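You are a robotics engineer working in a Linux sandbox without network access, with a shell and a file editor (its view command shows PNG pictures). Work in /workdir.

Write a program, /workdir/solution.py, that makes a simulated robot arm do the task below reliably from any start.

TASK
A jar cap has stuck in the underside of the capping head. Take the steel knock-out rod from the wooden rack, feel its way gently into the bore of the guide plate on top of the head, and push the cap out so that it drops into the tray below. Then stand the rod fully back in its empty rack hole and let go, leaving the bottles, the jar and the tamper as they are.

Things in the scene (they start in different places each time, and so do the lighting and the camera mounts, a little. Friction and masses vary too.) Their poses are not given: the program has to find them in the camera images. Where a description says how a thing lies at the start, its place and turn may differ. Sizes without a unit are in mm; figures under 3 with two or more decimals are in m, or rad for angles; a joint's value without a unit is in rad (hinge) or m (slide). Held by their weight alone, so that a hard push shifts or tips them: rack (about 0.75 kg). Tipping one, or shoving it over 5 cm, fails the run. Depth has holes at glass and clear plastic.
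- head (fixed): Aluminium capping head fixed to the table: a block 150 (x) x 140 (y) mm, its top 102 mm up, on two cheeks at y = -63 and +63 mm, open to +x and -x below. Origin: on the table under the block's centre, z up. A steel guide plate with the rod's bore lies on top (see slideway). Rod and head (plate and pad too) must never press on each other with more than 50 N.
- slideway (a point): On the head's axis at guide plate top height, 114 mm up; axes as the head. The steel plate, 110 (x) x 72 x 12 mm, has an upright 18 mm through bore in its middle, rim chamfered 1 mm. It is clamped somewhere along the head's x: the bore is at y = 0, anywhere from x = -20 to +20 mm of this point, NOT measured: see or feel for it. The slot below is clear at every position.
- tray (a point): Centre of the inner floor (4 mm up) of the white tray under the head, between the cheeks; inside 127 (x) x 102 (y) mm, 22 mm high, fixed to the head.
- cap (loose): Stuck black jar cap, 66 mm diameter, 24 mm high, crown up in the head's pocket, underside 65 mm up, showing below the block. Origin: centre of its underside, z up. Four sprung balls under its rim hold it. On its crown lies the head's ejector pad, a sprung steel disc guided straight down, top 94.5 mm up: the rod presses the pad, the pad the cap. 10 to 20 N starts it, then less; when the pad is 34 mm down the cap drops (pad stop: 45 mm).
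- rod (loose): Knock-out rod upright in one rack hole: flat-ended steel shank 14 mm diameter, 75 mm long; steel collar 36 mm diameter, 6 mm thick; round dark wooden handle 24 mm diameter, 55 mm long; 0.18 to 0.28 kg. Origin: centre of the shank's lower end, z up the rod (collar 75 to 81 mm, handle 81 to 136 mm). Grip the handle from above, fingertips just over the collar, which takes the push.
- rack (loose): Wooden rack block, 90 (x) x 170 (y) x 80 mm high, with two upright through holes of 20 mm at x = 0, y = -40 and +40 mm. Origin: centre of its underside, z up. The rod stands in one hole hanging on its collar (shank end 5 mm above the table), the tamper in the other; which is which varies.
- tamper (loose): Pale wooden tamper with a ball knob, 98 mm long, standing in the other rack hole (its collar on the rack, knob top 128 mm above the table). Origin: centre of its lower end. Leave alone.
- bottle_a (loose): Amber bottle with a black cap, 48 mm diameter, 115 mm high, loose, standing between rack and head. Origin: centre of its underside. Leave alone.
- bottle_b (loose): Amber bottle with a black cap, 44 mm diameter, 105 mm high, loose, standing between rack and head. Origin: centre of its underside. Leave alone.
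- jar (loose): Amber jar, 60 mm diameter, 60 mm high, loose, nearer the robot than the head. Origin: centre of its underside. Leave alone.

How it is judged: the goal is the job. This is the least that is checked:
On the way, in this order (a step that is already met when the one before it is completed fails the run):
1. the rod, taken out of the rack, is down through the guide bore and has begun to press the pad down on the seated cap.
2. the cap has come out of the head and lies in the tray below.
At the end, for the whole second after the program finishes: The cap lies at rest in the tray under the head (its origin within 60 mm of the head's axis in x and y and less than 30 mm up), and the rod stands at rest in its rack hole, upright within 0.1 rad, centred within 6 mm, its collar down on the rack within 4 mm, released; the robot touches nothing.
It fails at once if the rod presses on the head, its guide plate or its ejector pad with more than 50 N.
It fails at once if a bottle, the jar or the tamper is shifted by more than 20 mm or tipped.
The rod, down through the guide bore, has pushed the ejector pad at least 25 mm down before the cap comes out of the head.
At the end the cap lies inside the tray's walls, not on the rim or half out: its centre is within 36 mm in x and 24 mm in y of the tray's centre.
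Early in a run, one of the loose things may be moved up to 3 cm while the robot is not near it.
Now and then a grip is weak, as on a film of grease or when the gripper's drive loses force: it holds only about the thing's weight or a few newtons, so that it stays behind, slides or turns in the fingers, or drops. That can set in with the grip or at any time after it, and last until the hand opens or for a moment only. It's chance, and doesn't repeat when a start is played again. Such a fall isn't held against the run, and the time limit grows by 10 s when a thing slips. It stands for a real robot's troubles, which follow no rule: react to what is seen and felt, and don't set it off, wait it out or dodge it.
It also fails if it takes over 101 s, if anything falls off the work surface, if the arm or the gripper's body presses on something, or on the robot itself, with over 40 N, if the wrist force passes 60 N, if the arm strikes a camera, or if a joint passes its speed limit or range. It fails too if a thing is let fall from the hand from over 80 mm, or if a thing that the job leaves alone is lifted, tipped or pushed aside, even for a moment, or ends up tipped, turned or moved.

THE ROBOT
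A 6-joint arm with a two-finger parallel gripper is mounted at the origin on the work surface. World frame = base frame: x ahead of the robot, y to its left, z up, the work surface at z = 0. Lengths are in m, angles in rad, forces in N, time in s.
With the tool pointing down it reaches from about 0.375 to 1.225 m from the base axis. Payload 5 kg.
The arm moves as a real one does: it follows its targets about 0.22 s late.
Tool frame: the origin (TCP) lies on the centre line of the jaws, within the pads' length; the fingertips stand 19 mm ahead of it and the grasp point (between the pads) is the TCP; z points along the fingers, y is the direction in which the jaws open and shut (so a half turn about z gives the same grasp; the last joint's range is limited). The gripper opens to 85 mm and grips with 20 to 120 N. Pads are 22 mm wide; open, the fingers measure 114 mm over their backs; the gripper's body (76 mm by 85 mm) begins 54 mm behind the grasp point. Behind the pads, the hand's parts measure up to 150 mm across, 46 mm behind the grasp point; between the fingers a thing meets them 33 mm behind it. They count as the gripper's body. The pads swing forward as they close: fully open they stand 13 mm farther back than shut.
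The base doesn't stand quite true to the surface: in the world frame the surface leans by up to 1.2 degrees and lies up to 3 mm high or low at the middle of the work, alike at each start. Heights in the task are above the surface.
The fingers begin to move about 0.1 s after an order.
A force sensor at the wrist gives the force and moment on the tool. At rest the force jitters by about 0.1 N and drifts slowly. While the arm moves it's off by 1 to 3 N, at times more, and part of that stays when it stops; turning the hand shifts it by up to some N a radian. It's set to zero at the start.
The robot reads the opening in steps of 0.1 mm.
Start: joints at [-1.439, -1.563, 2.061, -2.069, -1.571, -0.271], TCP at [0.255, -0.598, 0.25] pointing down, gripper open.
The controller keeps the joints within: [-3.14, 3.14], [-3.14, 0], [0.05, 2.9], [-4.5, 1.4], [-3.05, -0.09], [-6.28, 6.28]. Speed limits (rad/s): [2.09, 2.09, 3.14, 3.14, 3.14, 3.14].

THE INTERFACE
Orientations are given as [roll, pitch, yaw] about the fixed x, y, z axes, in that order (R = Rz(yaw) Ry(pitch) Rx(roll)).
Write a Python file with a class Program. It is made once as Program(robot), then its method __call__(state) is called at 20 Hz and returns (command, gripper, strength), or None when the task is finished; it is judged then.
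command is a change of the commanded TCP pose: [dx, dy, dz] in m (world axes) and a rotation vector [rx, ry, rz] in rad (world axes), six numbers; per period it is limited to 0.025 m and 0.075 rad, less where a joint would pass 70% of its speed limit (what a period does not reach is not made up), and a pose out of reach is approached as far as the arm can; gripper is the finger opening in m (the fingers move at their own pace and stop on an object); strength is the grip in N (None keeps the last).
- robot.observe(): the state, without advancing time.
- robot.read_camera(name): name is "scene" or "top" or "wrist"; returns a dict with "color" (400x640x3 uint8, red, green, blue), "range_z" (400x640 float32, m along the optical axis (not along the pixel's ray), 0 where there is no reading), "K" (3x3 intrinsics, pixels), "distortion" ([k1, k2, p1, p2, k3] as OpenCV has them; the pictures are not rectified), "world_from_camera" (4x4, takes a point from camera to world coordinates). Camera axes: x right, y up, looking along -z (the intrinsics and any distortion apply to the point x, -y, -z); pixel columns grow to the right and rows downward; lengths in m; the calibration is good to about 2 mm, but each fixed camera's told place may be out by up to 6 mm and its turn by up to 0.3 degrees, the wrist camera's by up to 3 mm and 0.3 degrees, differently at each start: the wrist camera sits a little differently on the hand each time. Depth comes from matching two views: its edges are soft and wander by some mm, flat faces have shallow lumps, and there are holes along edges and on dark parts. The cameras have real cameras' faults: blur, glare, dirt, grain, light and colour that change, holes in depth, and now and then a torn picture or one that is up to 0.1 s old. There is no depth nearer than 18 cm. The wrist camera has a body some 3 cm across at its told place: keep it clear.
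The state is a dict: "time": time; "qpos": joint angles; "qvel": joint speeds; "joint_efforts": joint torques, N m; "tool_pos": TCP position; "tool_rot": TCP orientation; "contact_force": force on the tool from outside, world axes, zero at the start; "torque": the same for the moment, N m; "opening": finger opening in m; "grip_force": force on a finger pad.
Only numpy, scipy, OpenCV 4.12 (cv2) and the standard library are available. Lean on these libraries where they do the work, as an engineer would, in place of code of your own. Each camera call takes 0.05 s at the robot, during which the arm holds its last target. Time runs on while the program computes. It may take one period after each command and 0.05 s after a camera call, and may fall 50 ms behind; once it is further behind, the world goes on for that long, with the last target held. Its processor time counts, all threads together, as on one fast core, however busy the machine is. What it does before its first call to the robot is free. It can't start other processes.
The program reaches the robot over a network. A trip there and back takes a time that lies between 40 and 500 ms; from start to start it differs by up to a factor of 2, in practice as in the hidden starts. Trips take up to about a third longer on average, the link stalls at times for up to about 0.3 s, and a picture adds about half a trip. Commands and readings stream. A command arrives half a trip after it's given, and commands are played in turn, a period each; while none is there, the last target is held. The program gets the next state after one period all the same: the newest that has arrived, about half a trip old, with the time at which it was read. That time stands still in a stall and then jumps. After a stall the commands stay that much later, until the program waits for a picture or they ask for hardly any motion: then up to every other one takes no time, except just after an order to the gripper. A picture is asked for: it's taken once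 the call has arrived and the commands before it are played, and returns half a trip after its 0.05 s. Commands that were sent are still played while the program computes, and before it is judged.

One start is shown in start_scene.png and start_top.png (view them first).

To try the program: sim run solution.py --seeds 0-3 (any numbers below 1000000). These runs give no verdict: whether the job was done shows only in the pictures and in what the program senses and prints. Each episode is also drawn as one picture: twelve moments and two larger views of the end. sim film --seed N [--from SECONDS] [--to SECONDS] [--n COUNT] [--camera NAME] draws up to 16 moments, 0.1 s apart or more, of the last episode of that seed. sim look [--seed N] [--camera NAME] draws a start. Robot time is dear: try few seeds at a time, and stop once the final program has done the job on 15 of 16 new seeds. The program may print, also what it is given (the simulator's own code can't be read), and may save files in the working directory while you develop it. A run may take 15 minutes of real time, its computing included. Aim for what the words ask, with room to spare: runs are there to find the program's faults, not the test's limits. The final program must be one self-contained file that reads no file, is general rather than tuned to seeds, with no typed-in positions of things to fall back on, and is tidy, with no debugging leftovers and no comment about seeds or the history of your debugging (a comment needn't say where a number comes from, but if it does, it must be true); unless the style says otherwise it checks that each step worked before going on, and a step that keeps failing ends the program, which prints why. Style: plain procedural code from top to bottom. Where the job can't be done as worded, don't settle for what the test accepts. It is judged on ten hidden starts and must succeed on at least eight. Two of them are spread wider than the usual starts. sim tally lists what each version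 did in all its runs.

```bash
cd /workdir; ls -la; sim --help; nproc; python3 -c "import cv2,scipy,sys;print(cv2.__version__,scipy.__version__,sys.version)"
```

View /workdir/start_scene.png

View /workdir/start_top.png

```text
total 588
drwxr-xr-x  3 agent agent   4096 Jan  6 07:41 .
drwxr-xr-x 23 root  root    4096 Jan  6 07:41 ..
drwxr-xr-x  2 agent agent   4096 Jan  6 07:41 pics
-rw-r--r--  1 agent agent 343413 Jan  1  1970 start_scene.png
-rw-r--r--  1 agent agent 243402 Jan  1  1970 start_top.png
usage: sim [-h] {run,look,film,tally} ...

positional arguments:
  {run,look,film,tally}

options:
  -h, --help            show this help message and exit
4
4.12.0 1.16.1 3.13.15 (main, Aug  5 2026, 12:25:43) [GCC 15.3.0]
```

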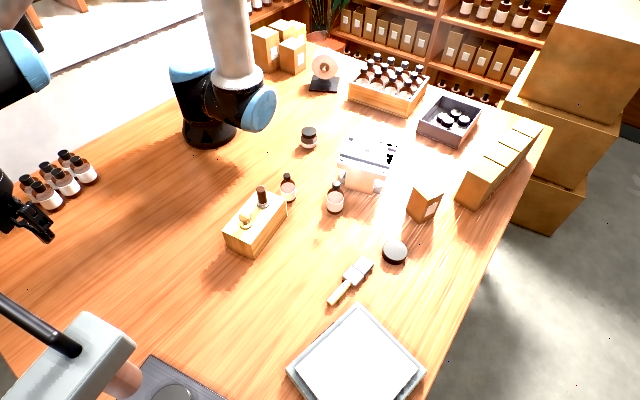

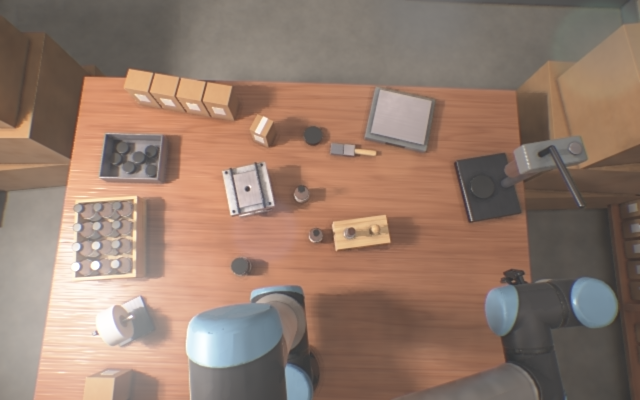

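```bash
cd /workdir; for c in run look film tally; do sim $c --help; done; ls pics; for s in 1 2 3 4 5 6; do sim look --seed $s --camera top; done; sim look --seed 1 --camera wrist
```

```text
usage: sim run [-h] [--seeds SEEDS] [--film] program

positional arguments:
  program

options:
  -h, --help     show this help message and exit
  --seeds SEEDS
  --film
usage: sim look [-h] [--seed SEED] [--camera CAMERA]

options:
  -h, --help       show this help message and exit
  --seed SEED
  --camera CAMERA
usage: sim film [-h] [--seed SEED] [--from START] [--to STOP] [--n N]
                [--camera CAMERA]

options:
  -h, --help       show this help message and exit
  --seed SEED
  --from START
  --to STOP
  --n N
  --camera CAMERA
usage: sim tally [-h] [program]

positional arguments:
  program

options:
  -h, --help  show this help message and exit
picture: /workdir/pics/look_1.png
picture: /workdir/pics/look_2.png
picture: /workdir/pics/look_3.png
picture: /workdir/pics/look_4.png
picture: /workdir/pics/look_5.png
picture: /workdir/pics/look_6.png
picture: /workdir/pics/look_7.png
```

```bash
cd /workdir; python3 -c "
import cv2,numpy as np
I=[cv2.imread(f'pics/look_{i}.png') for i in range(1,8)]
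print([i.shape for i in I])
I.append(I[0]*0)
cv2.imwrite('m.png',np.vstack([np.hstack(I[i:i+2]) for i in range(0,8,2)]))"
```

View /workdir/m.png

```text
[(400, 640, 3), (400, 640, 3), (400, 640, 3), (400, 640, 3), (400, 640, 3), (400, 640, 3), (400, 640, 3)]
```

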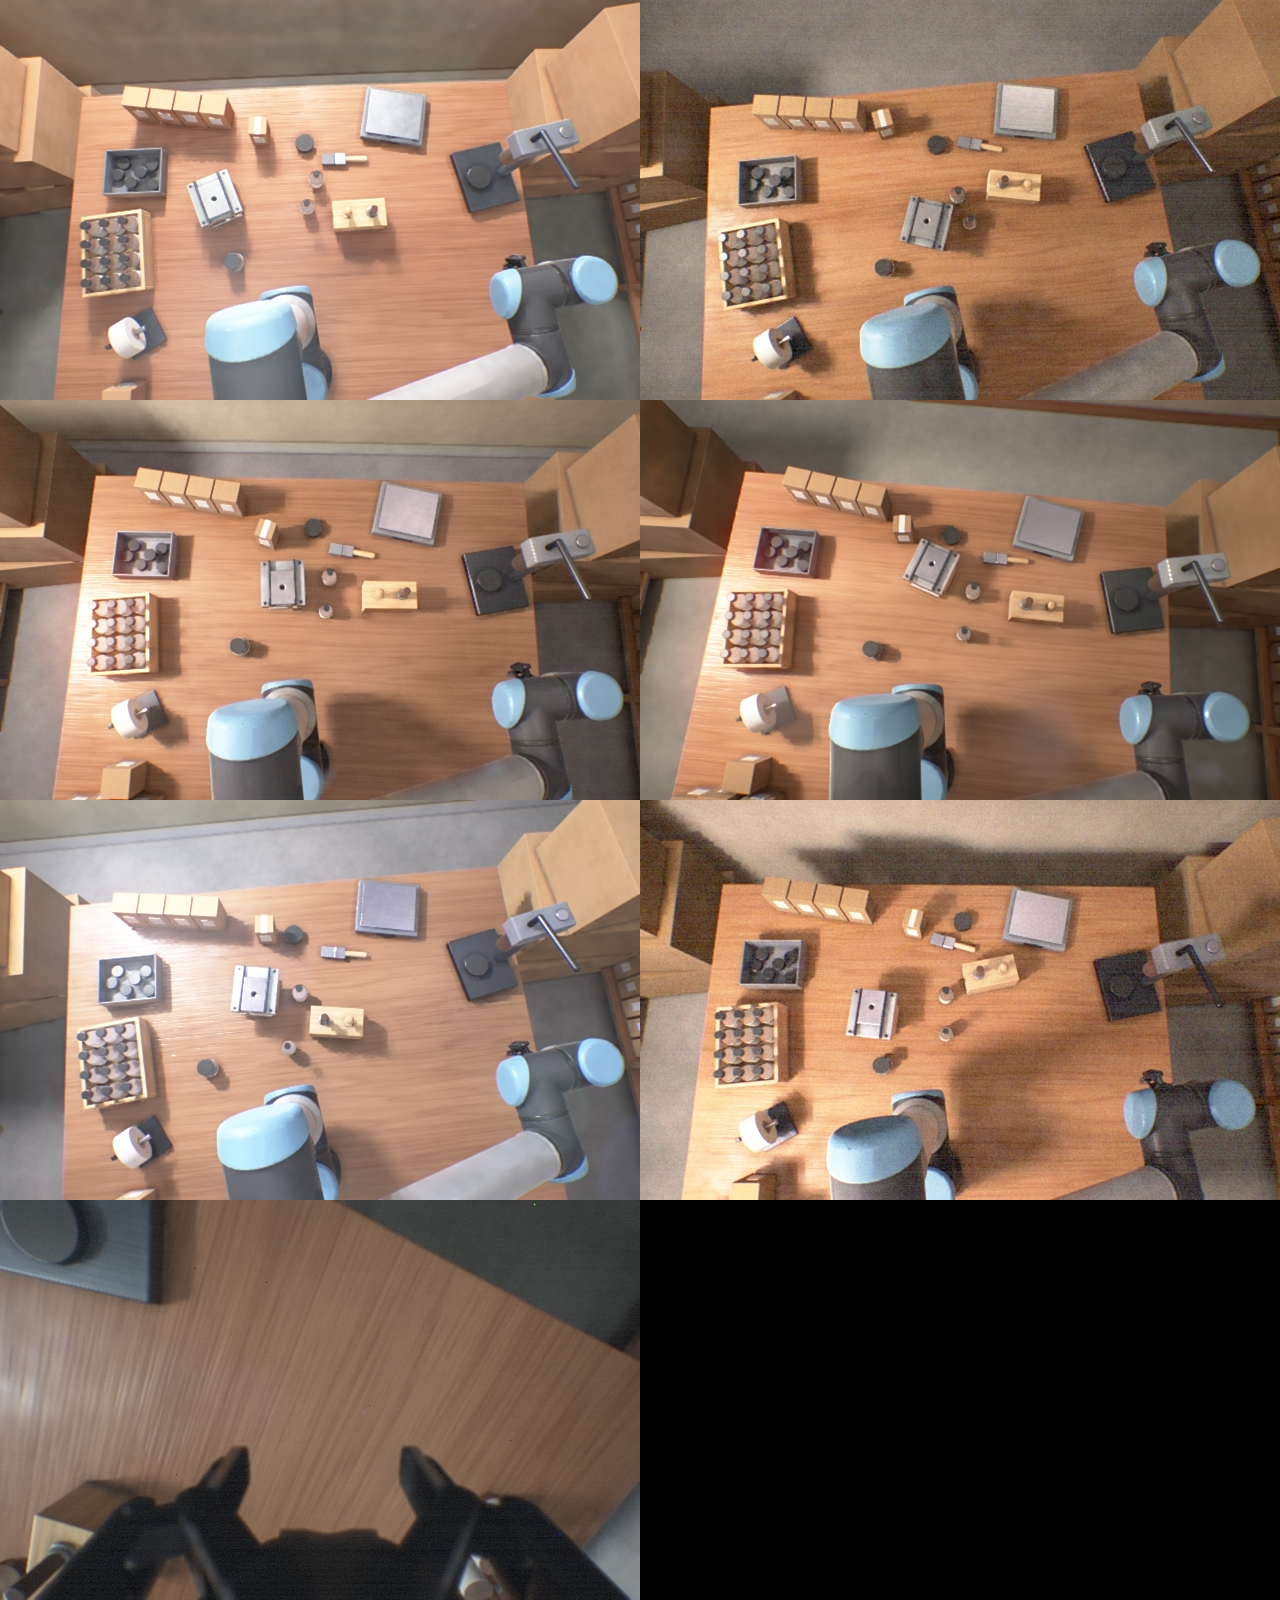

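```bash
cd /workdir; mkdir -p d; cat > cap.py <<'E'
import numpy as np,pickle,os
class Program:
    def __init__(s,robot): s.r=robot
    def __call__(s,st):
        D={'st':st}
        for n in ['top','scene','wrist','top']:
            k=n if n not in D else n+'2'
            D[k]=s.r.read_camera(n); print(n,s.r.observe()['time'])
        print(st)
        k=len(os.listdir('d')); pickle.dump(D,open(f'd/c{os.getpid()}_{k}.pk','wb'))
        for n in ['top','scene','wrist']:
            print(n,D[n]['K'],D[n]['distortion'],D[n]['world_from_camera'])
        return None
E
time sim run cap.py --seeds 0-3; ls d
```

```text
seed 0: ran (2.34 s)
  peaks (forces smoothed over 0.04 s; joint_speed as a share of its limit): {'wrist_N': 0.03, 'joint_speed': 0.0}
  printed:
    top 0.175
    scene 0.4583
    wrist 0.7167
    top 0.9583
    {'time': 0.0, 'qpos': array([-1.43901672, -1.56330915,  2.06123175, -2.06879377, -1.57080013,
           -0.27104306]), 'qvel': array([ 1.15940247e-03, -5.30931180e-04, -2.07164505e-03, -5.62551214e-04,
           -1.27262859e-03, -8.47505293e-06]), 'joint_efforts': array([-3.48387374e-01, -4.15108672e+01, -4.16574681e+01, -4.14850736e+00,
           -8.86809789e-03,  7.03941376e-03]), 'tool_pos': array([ 0.25478223, -0.59798387,  0.2503314 ]), 'tool_rot': array([ 3.14156895e+00, -7.11002550e-05, -1.16797366e+00]), 'contact_force': array([0., 0., 0.]), 'torque': array([-7.63415985e-05, -1.07415068e-03,  6.49764917e-04]), 'grip_force': 0.0, 'opening': 0.085384}
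    top [[388.57   0.   314.81]
     [  0.   388.52 204.15]
     [  0.     0.     1.  ]] [-0.04981  0.05189 -0.00034  0.00079 -0.01515] [[-0.02471166  0.97892589 -0.20271516  0.27805236]
     [-0.99963639 -0.02638548 -0.0055583  -0.07622536]
     [-0.0107899   0.2025041   0.97922197  1.29933684]
     [ 0.          0.          0.          1.        ]]
    scene [[338.74   0.   316.53]
     [  0.   337.82 192.51]
     [  0.     0.     1.  ]] [ 0.057 -0.05   0.     0.     0.   ] [[ 0.80940226 -0.44540171  0.38273397  0.87733626]
     [ 0.58721751  0.60652412 -0.53600754 -0.56155787]
     [ 0.00660129  0.65859381  0.75246968  0.79723762]
     [ 0.          0.          0.          1.        ]]
    wrist [[255.88888889   0.         319.5       ]
     [  0.         269.55555556 199.5       ]
     [  0.           0.           1.        ]] [0.0112 0.0008 0.     0.     0.    ] [[-9.19955216e-01  3.76393977e-01  1.09590027e-01  2.87271227e-01]
     [-3.92023445e-01 -8.83374439e-01 -2.56840844e-01 -6.60764237e-01]
     [ 1.35681505e-04 -2.79243934e-01  9.60220187e-01  3.74798416e-01]
     [ 0.00000000e+00  0.00000000e+00  0.00000000e+00  1.00000000e+00]]
seed 1: ran (2.19 s)
  peaks (forces smoothed over 0.04 s; joint_speed as a share of its limit): {'wrist_N': 0.03, 'joint_speed': 0.0}
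  printed:
    top 0.1583
    scene 0.3917
    wrist 0.625
    top 0.8333
    {'time': 0.0, 'qpos': array([-1.43899653, -1.56329064,  2.06120358, -2.06881387, -1.57079442,
           -0.27098964]), 'qvel': array([-0.00023192,  0.00044985, -0.0017749 ,  0.00019107,  0.00259899,
            0.00174705]), 'joint_efforts': array([-3.44554091e-01, -4.15340470e+01, -4.16487192e+01, -4.14588222e+00,
            1.06654618e-02,  1.64299100e-02]), 'tool_pos': array([ 0.25479873, -0.59800037,  0.25033973]), 'tool_rot': array([ 3.14156649e+00, -1.01298886e-04, -1.16800688e+00]), 'contact_force': array([0., 0., 0.]), 'torque': array([0.01245002, 0.00829953, 0.0046913 ]), 'grip_force': 0.0, 'opening': 0.085384}
    top [[388.57   0.   314.81]
     [  0.   388.52 204.15]
     [  0.     0.     1.  ]] [-0.04981  0.05189 -0.00034  0.00079 -0.01515] [[-0.03921841  0.97692221 -0.20996406  0.26052923]
     [-0.99906776 -0.0421307  -0.00941384 -0.06583318]
     [-0.01804252  0.20939913  0.97766378  1.32047166]
     [ 0.          0.          0.          1.        ]]
    scene [[338.74   0.   316.53]
     [  0.   337.82 192.51]
     [  0.     0.     1.  ]] [ 0.057 -0.05   0.     0.     0.   ] [[ 0.82006369 -0.42017756  0.38851816  0.88016086]
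     [ 0.57213351  0.58701753 -0.57277715 -0.58264279]
     [ 0.01260113  0.691998    0.72178943  0.75868366]
     [ 0.          0.          0.          1.        ]]
    wrist [[255.88888889   0.         319.5       ]
     [  0.         269.55555556 199.5       ]
     [  0.           0.           1.        ]] [0.0112 0.0008 0.     0.     0.    ] [[-9.19955275e-01  3.76393848e-01  1.09589974e-01  2.87268737e-01]
     [-3.92023306e-01 -8.83374494e-01 -2.56840866e-01 -6.60765024e-01]
     [ 1.35665870e-04 -2.79243934e-01  9.60220187e-01  3.74800136e-01]
     [ 0.00000000e+00  0.00000000e+00  0.00000000e+00  1.00000000e+00]]
seed 2: ran (2.41 s)
  peaks (forces smoothed over 0.04 s; joint_speed as a share of its limit): {'wrist_N': 0.03, 'joint_speed': 0.0}
  printed:
    top 0.25
    scene 0.5167
    wrist 0.775
    top 1.025
    {'time': 0.0, 'qpos': array([-1.43896935, -1.56328995,  2.06121657, -2.06879566, -1.57081639,
           -0.27097344]), 'qvel': array([-0.00048282, -0.00080632,  0.00122263,  0.00100073,  0.0016241 ,
           -0.00148788]), 'joint_efforts': array([-3.48323872e-01, -4.15496288e+01, -4.16581589e+01, -4.14885976e+00,
           -7.26413060e-03, -1.27645456e-02]), 'tool_pos': array([ 0.25480751, -0.59798238,  0.25032903]), 'tool_rot': array([ 3.14155386e+00, -6.46856023e-05, -1.16799590e+00]), 'contact_force': array([0., 0., 0.]), 'torque': array([-0.00019112,  0.00180872,  0.00136394]), 'grip_force': 0.0, 'opening': 0.085384}
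    top [[388.57   0.   314.81]
     [  0.   388.52 204.15]
     [  0.     0.     1.  ]] [-0.04981  0.05189 -0.00034  0.00079 -0.01515] [[-0.09949351  0.97345631 -0.20611613  0.27195426]
     [-0.99501827 -0.09864496  0.01441567 -0.04892393]
     [-0.0062993   0.20652358  0.97842134  1.32593509]
     [ 0.          0.          0.          1.        ]]
    scene [[338.74   0.   316.53]
     [  0.   337.82 192.51]
     [  0.     0.     1.  ]] [ 0.057 -0.05   0.     0.     0.   ] [[ 0.80526496 -0.44211735  0.39507036  0.89665609]
     [ 0.59283439  0.61137343 -0.52418501 -0.55527958]
     [-0.00978423  0.65631911  0.75441997  0.78307569]
     [ 0.          0.          0.          1.        ]]
    wrist [[255.88888889   0.         319.5       ]
     [  0.         269.55555556 199.5       ]
     [  0.           0.           1.        ]] [0.0112 0.0008 0.     0.     0.    ] [[-9.19955245e-01  3.76393906e-01  1.09590028e-01  2.87263281e-01]
     [-3.92023377e-01 -8.83374450e-01 -2.56840908e-01 -6.60766100e-01]
     [ 1.35678553e-04 -2.79243993e-01  9.60220169e-01  3.74803411e-01]
     [ 0.00000000e+00  0.00000000e+00  0.00000000e+00  1.00000000e+00]]
seed 3: ran (2.13 s)
  peaks (forces smoothed over 0.04 s; joint_speed as a share of its limit): {'wrist_N': 0.03, 'joint_speed': 0.0}
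  printed:
    top 0.1583
    scene 0.3583
    wrist 0.575
    top 0.775
    {'time': 0.0, 'qpos': array([-1.43898893, -1.56329359,  2.0611964 , -2.06879795, -1.57076724,
           -0.27100028]), 'qvel': array([-8.14158744e-04,  1.10044448e-03,  1.63373938e-04,  1.40123531e-03,
            7.52023483e-06, -1.01540354e-03]), 'joint_efforts': array([-3.63118786e-01, -4.15758077e+01, -4.16621412e+01, -4.12902810e+00,
            1.07737387e-03, -2.56628720e-03]), 'tool_pos': array([ 0.25481049, -0.59799686,  0.25034412]), 'tool_rot': array([-3.14159108e+00, -1.02987060e-04, -1.16798865e+00]), 'contact_force': array([0., 0., 0.]), 'torque': array([-0.00980121,  0.00153514,  0.00747171]), 'grip_force': 0.0, 'opening': 0.085384}
    top [[388.57   0.   314.81]
     [  0.   388.52 204.15]
     [  0.     0.     1.  ]] [-0.04981  0.05189 -0.00034  0.00079 -0.01515] [[ 0.02307335  0.98372052 -0.17821775  0.28498329]
     [-0.9996398   0.02025747 -0.01760403 -0.06572939]
     [-0.01370721  0.17855974  0.98383359  1.32671234]
     [ 0.          0.          0.          1.        ]]
    scene [[338.74   0.   316.53]
     [  0.   337.82 192.51]
     [  0.     0.     1.  ]] [ 0.057 -0.05   0.     0.     0.   ] [[ 0.80502901 -0.44588364  0.39130049  0.89587894]
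     [ 0.59323192  0.60279244 -0.53358895 -0.57073065]
     [ 0.00204561  0.66168652  0.74977781  0.78421789]
     [ 0.          0.          0.          1.        ]]
    wrist [[255.88888889   0.         319.5       ]
     [  0.         269.55555556 199.5       ]
     [  0.           0.           1.        ]] [0.0112 0.0008 0.     0.     0.    ] [[-9.19955255e-01  3.76393893e-01  1.09589990e-01  2.87268398e-01]
     [-3.92023354e-01 -8.83374452e-01 -2.56840939e-01 -6.60764137e-01]
     [ 1.35636162e-04 -2.79244007e-01  9.60220165e-01  3.74799300e-01]
     [ 0.00000000e+00  0.00000000e+00  0.00000000e+00  1.00000000e+00]]
4 run
c1295_2.pk
c1296_1.pk
c1297_0.pk
c1298_3.pk

real	0m17.023s
user	0m0.033s
sys	0m0.006s
```

```bash
cd /workdir; cat > v.py <<'E'
import numpy as np,cv2,pickle,glob
from scipy.spatial.transform import Rotation as R
def cloud(f):
    h,w=f['range_z'].shape
    uv=np.dstack(np.meshgrid(np.arange(w),np.arange(h))).astype(np.float32).reshape(-1,1,2)
    n=cv2.undistortPoints(uv,np.array(f['K']),np.array(f['distortion'])).reshape(h,w,2)
    z=f['range_z'];P=np.dstack([n[...,0]*z,-n[...,1]*z,-z]);T=np.array(f['world_from_camera'])
    return P@T[:3,:3].T+T[:3,3]
def hm(f,lo=-.02,hi=.16):
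    P=cloud(f);im=cv2.applyColorMap(np.clip((P[...,2]-lo)/(hi-lo)*255,0,255).astype(np.uint8),cv2.COLORMAP_TURBO);im[f['range_z']==0]=0
    return im
E
python3 -c "
from v import *
o=[]
for p in sorted(glob.glob('d/c*')):
    D=pickle.load(open(p,'rb'));f=D['top']
    o.append(np.hstack([cv2.resize(x[80:300,170:430],None,fx=2.2,fy=2.2,interpolation=0) for x in (f['color'][...,::-1],hm(f),hm(D['top2']))]))
cv2.imwrite('m.png',np.vstack(o))
st=D['st'];T=np.eye(4);T[:3,:3]=R.from_euler('xyz',st['tool_rot']).as_matrix();T[:3,3]=st['tool_pos']
print(np.round(np.linalg.inv(T)@D['wrist']['world_from_camera'],4))
"
```

View /workdir/m.png

```text
[[ 0.000e+00  9.602e-01  2.793e-01  7.050e-02]
 [ 1.000e+00  0.000e+00 -1.000e-04 -5.300e-03]
 [-1.000e-04  2.793e-01 -9.602e-01 -1.245e-01]
 [ 0.000e+00  0.000e+00  0.000e+00  1.000e+00]]
```

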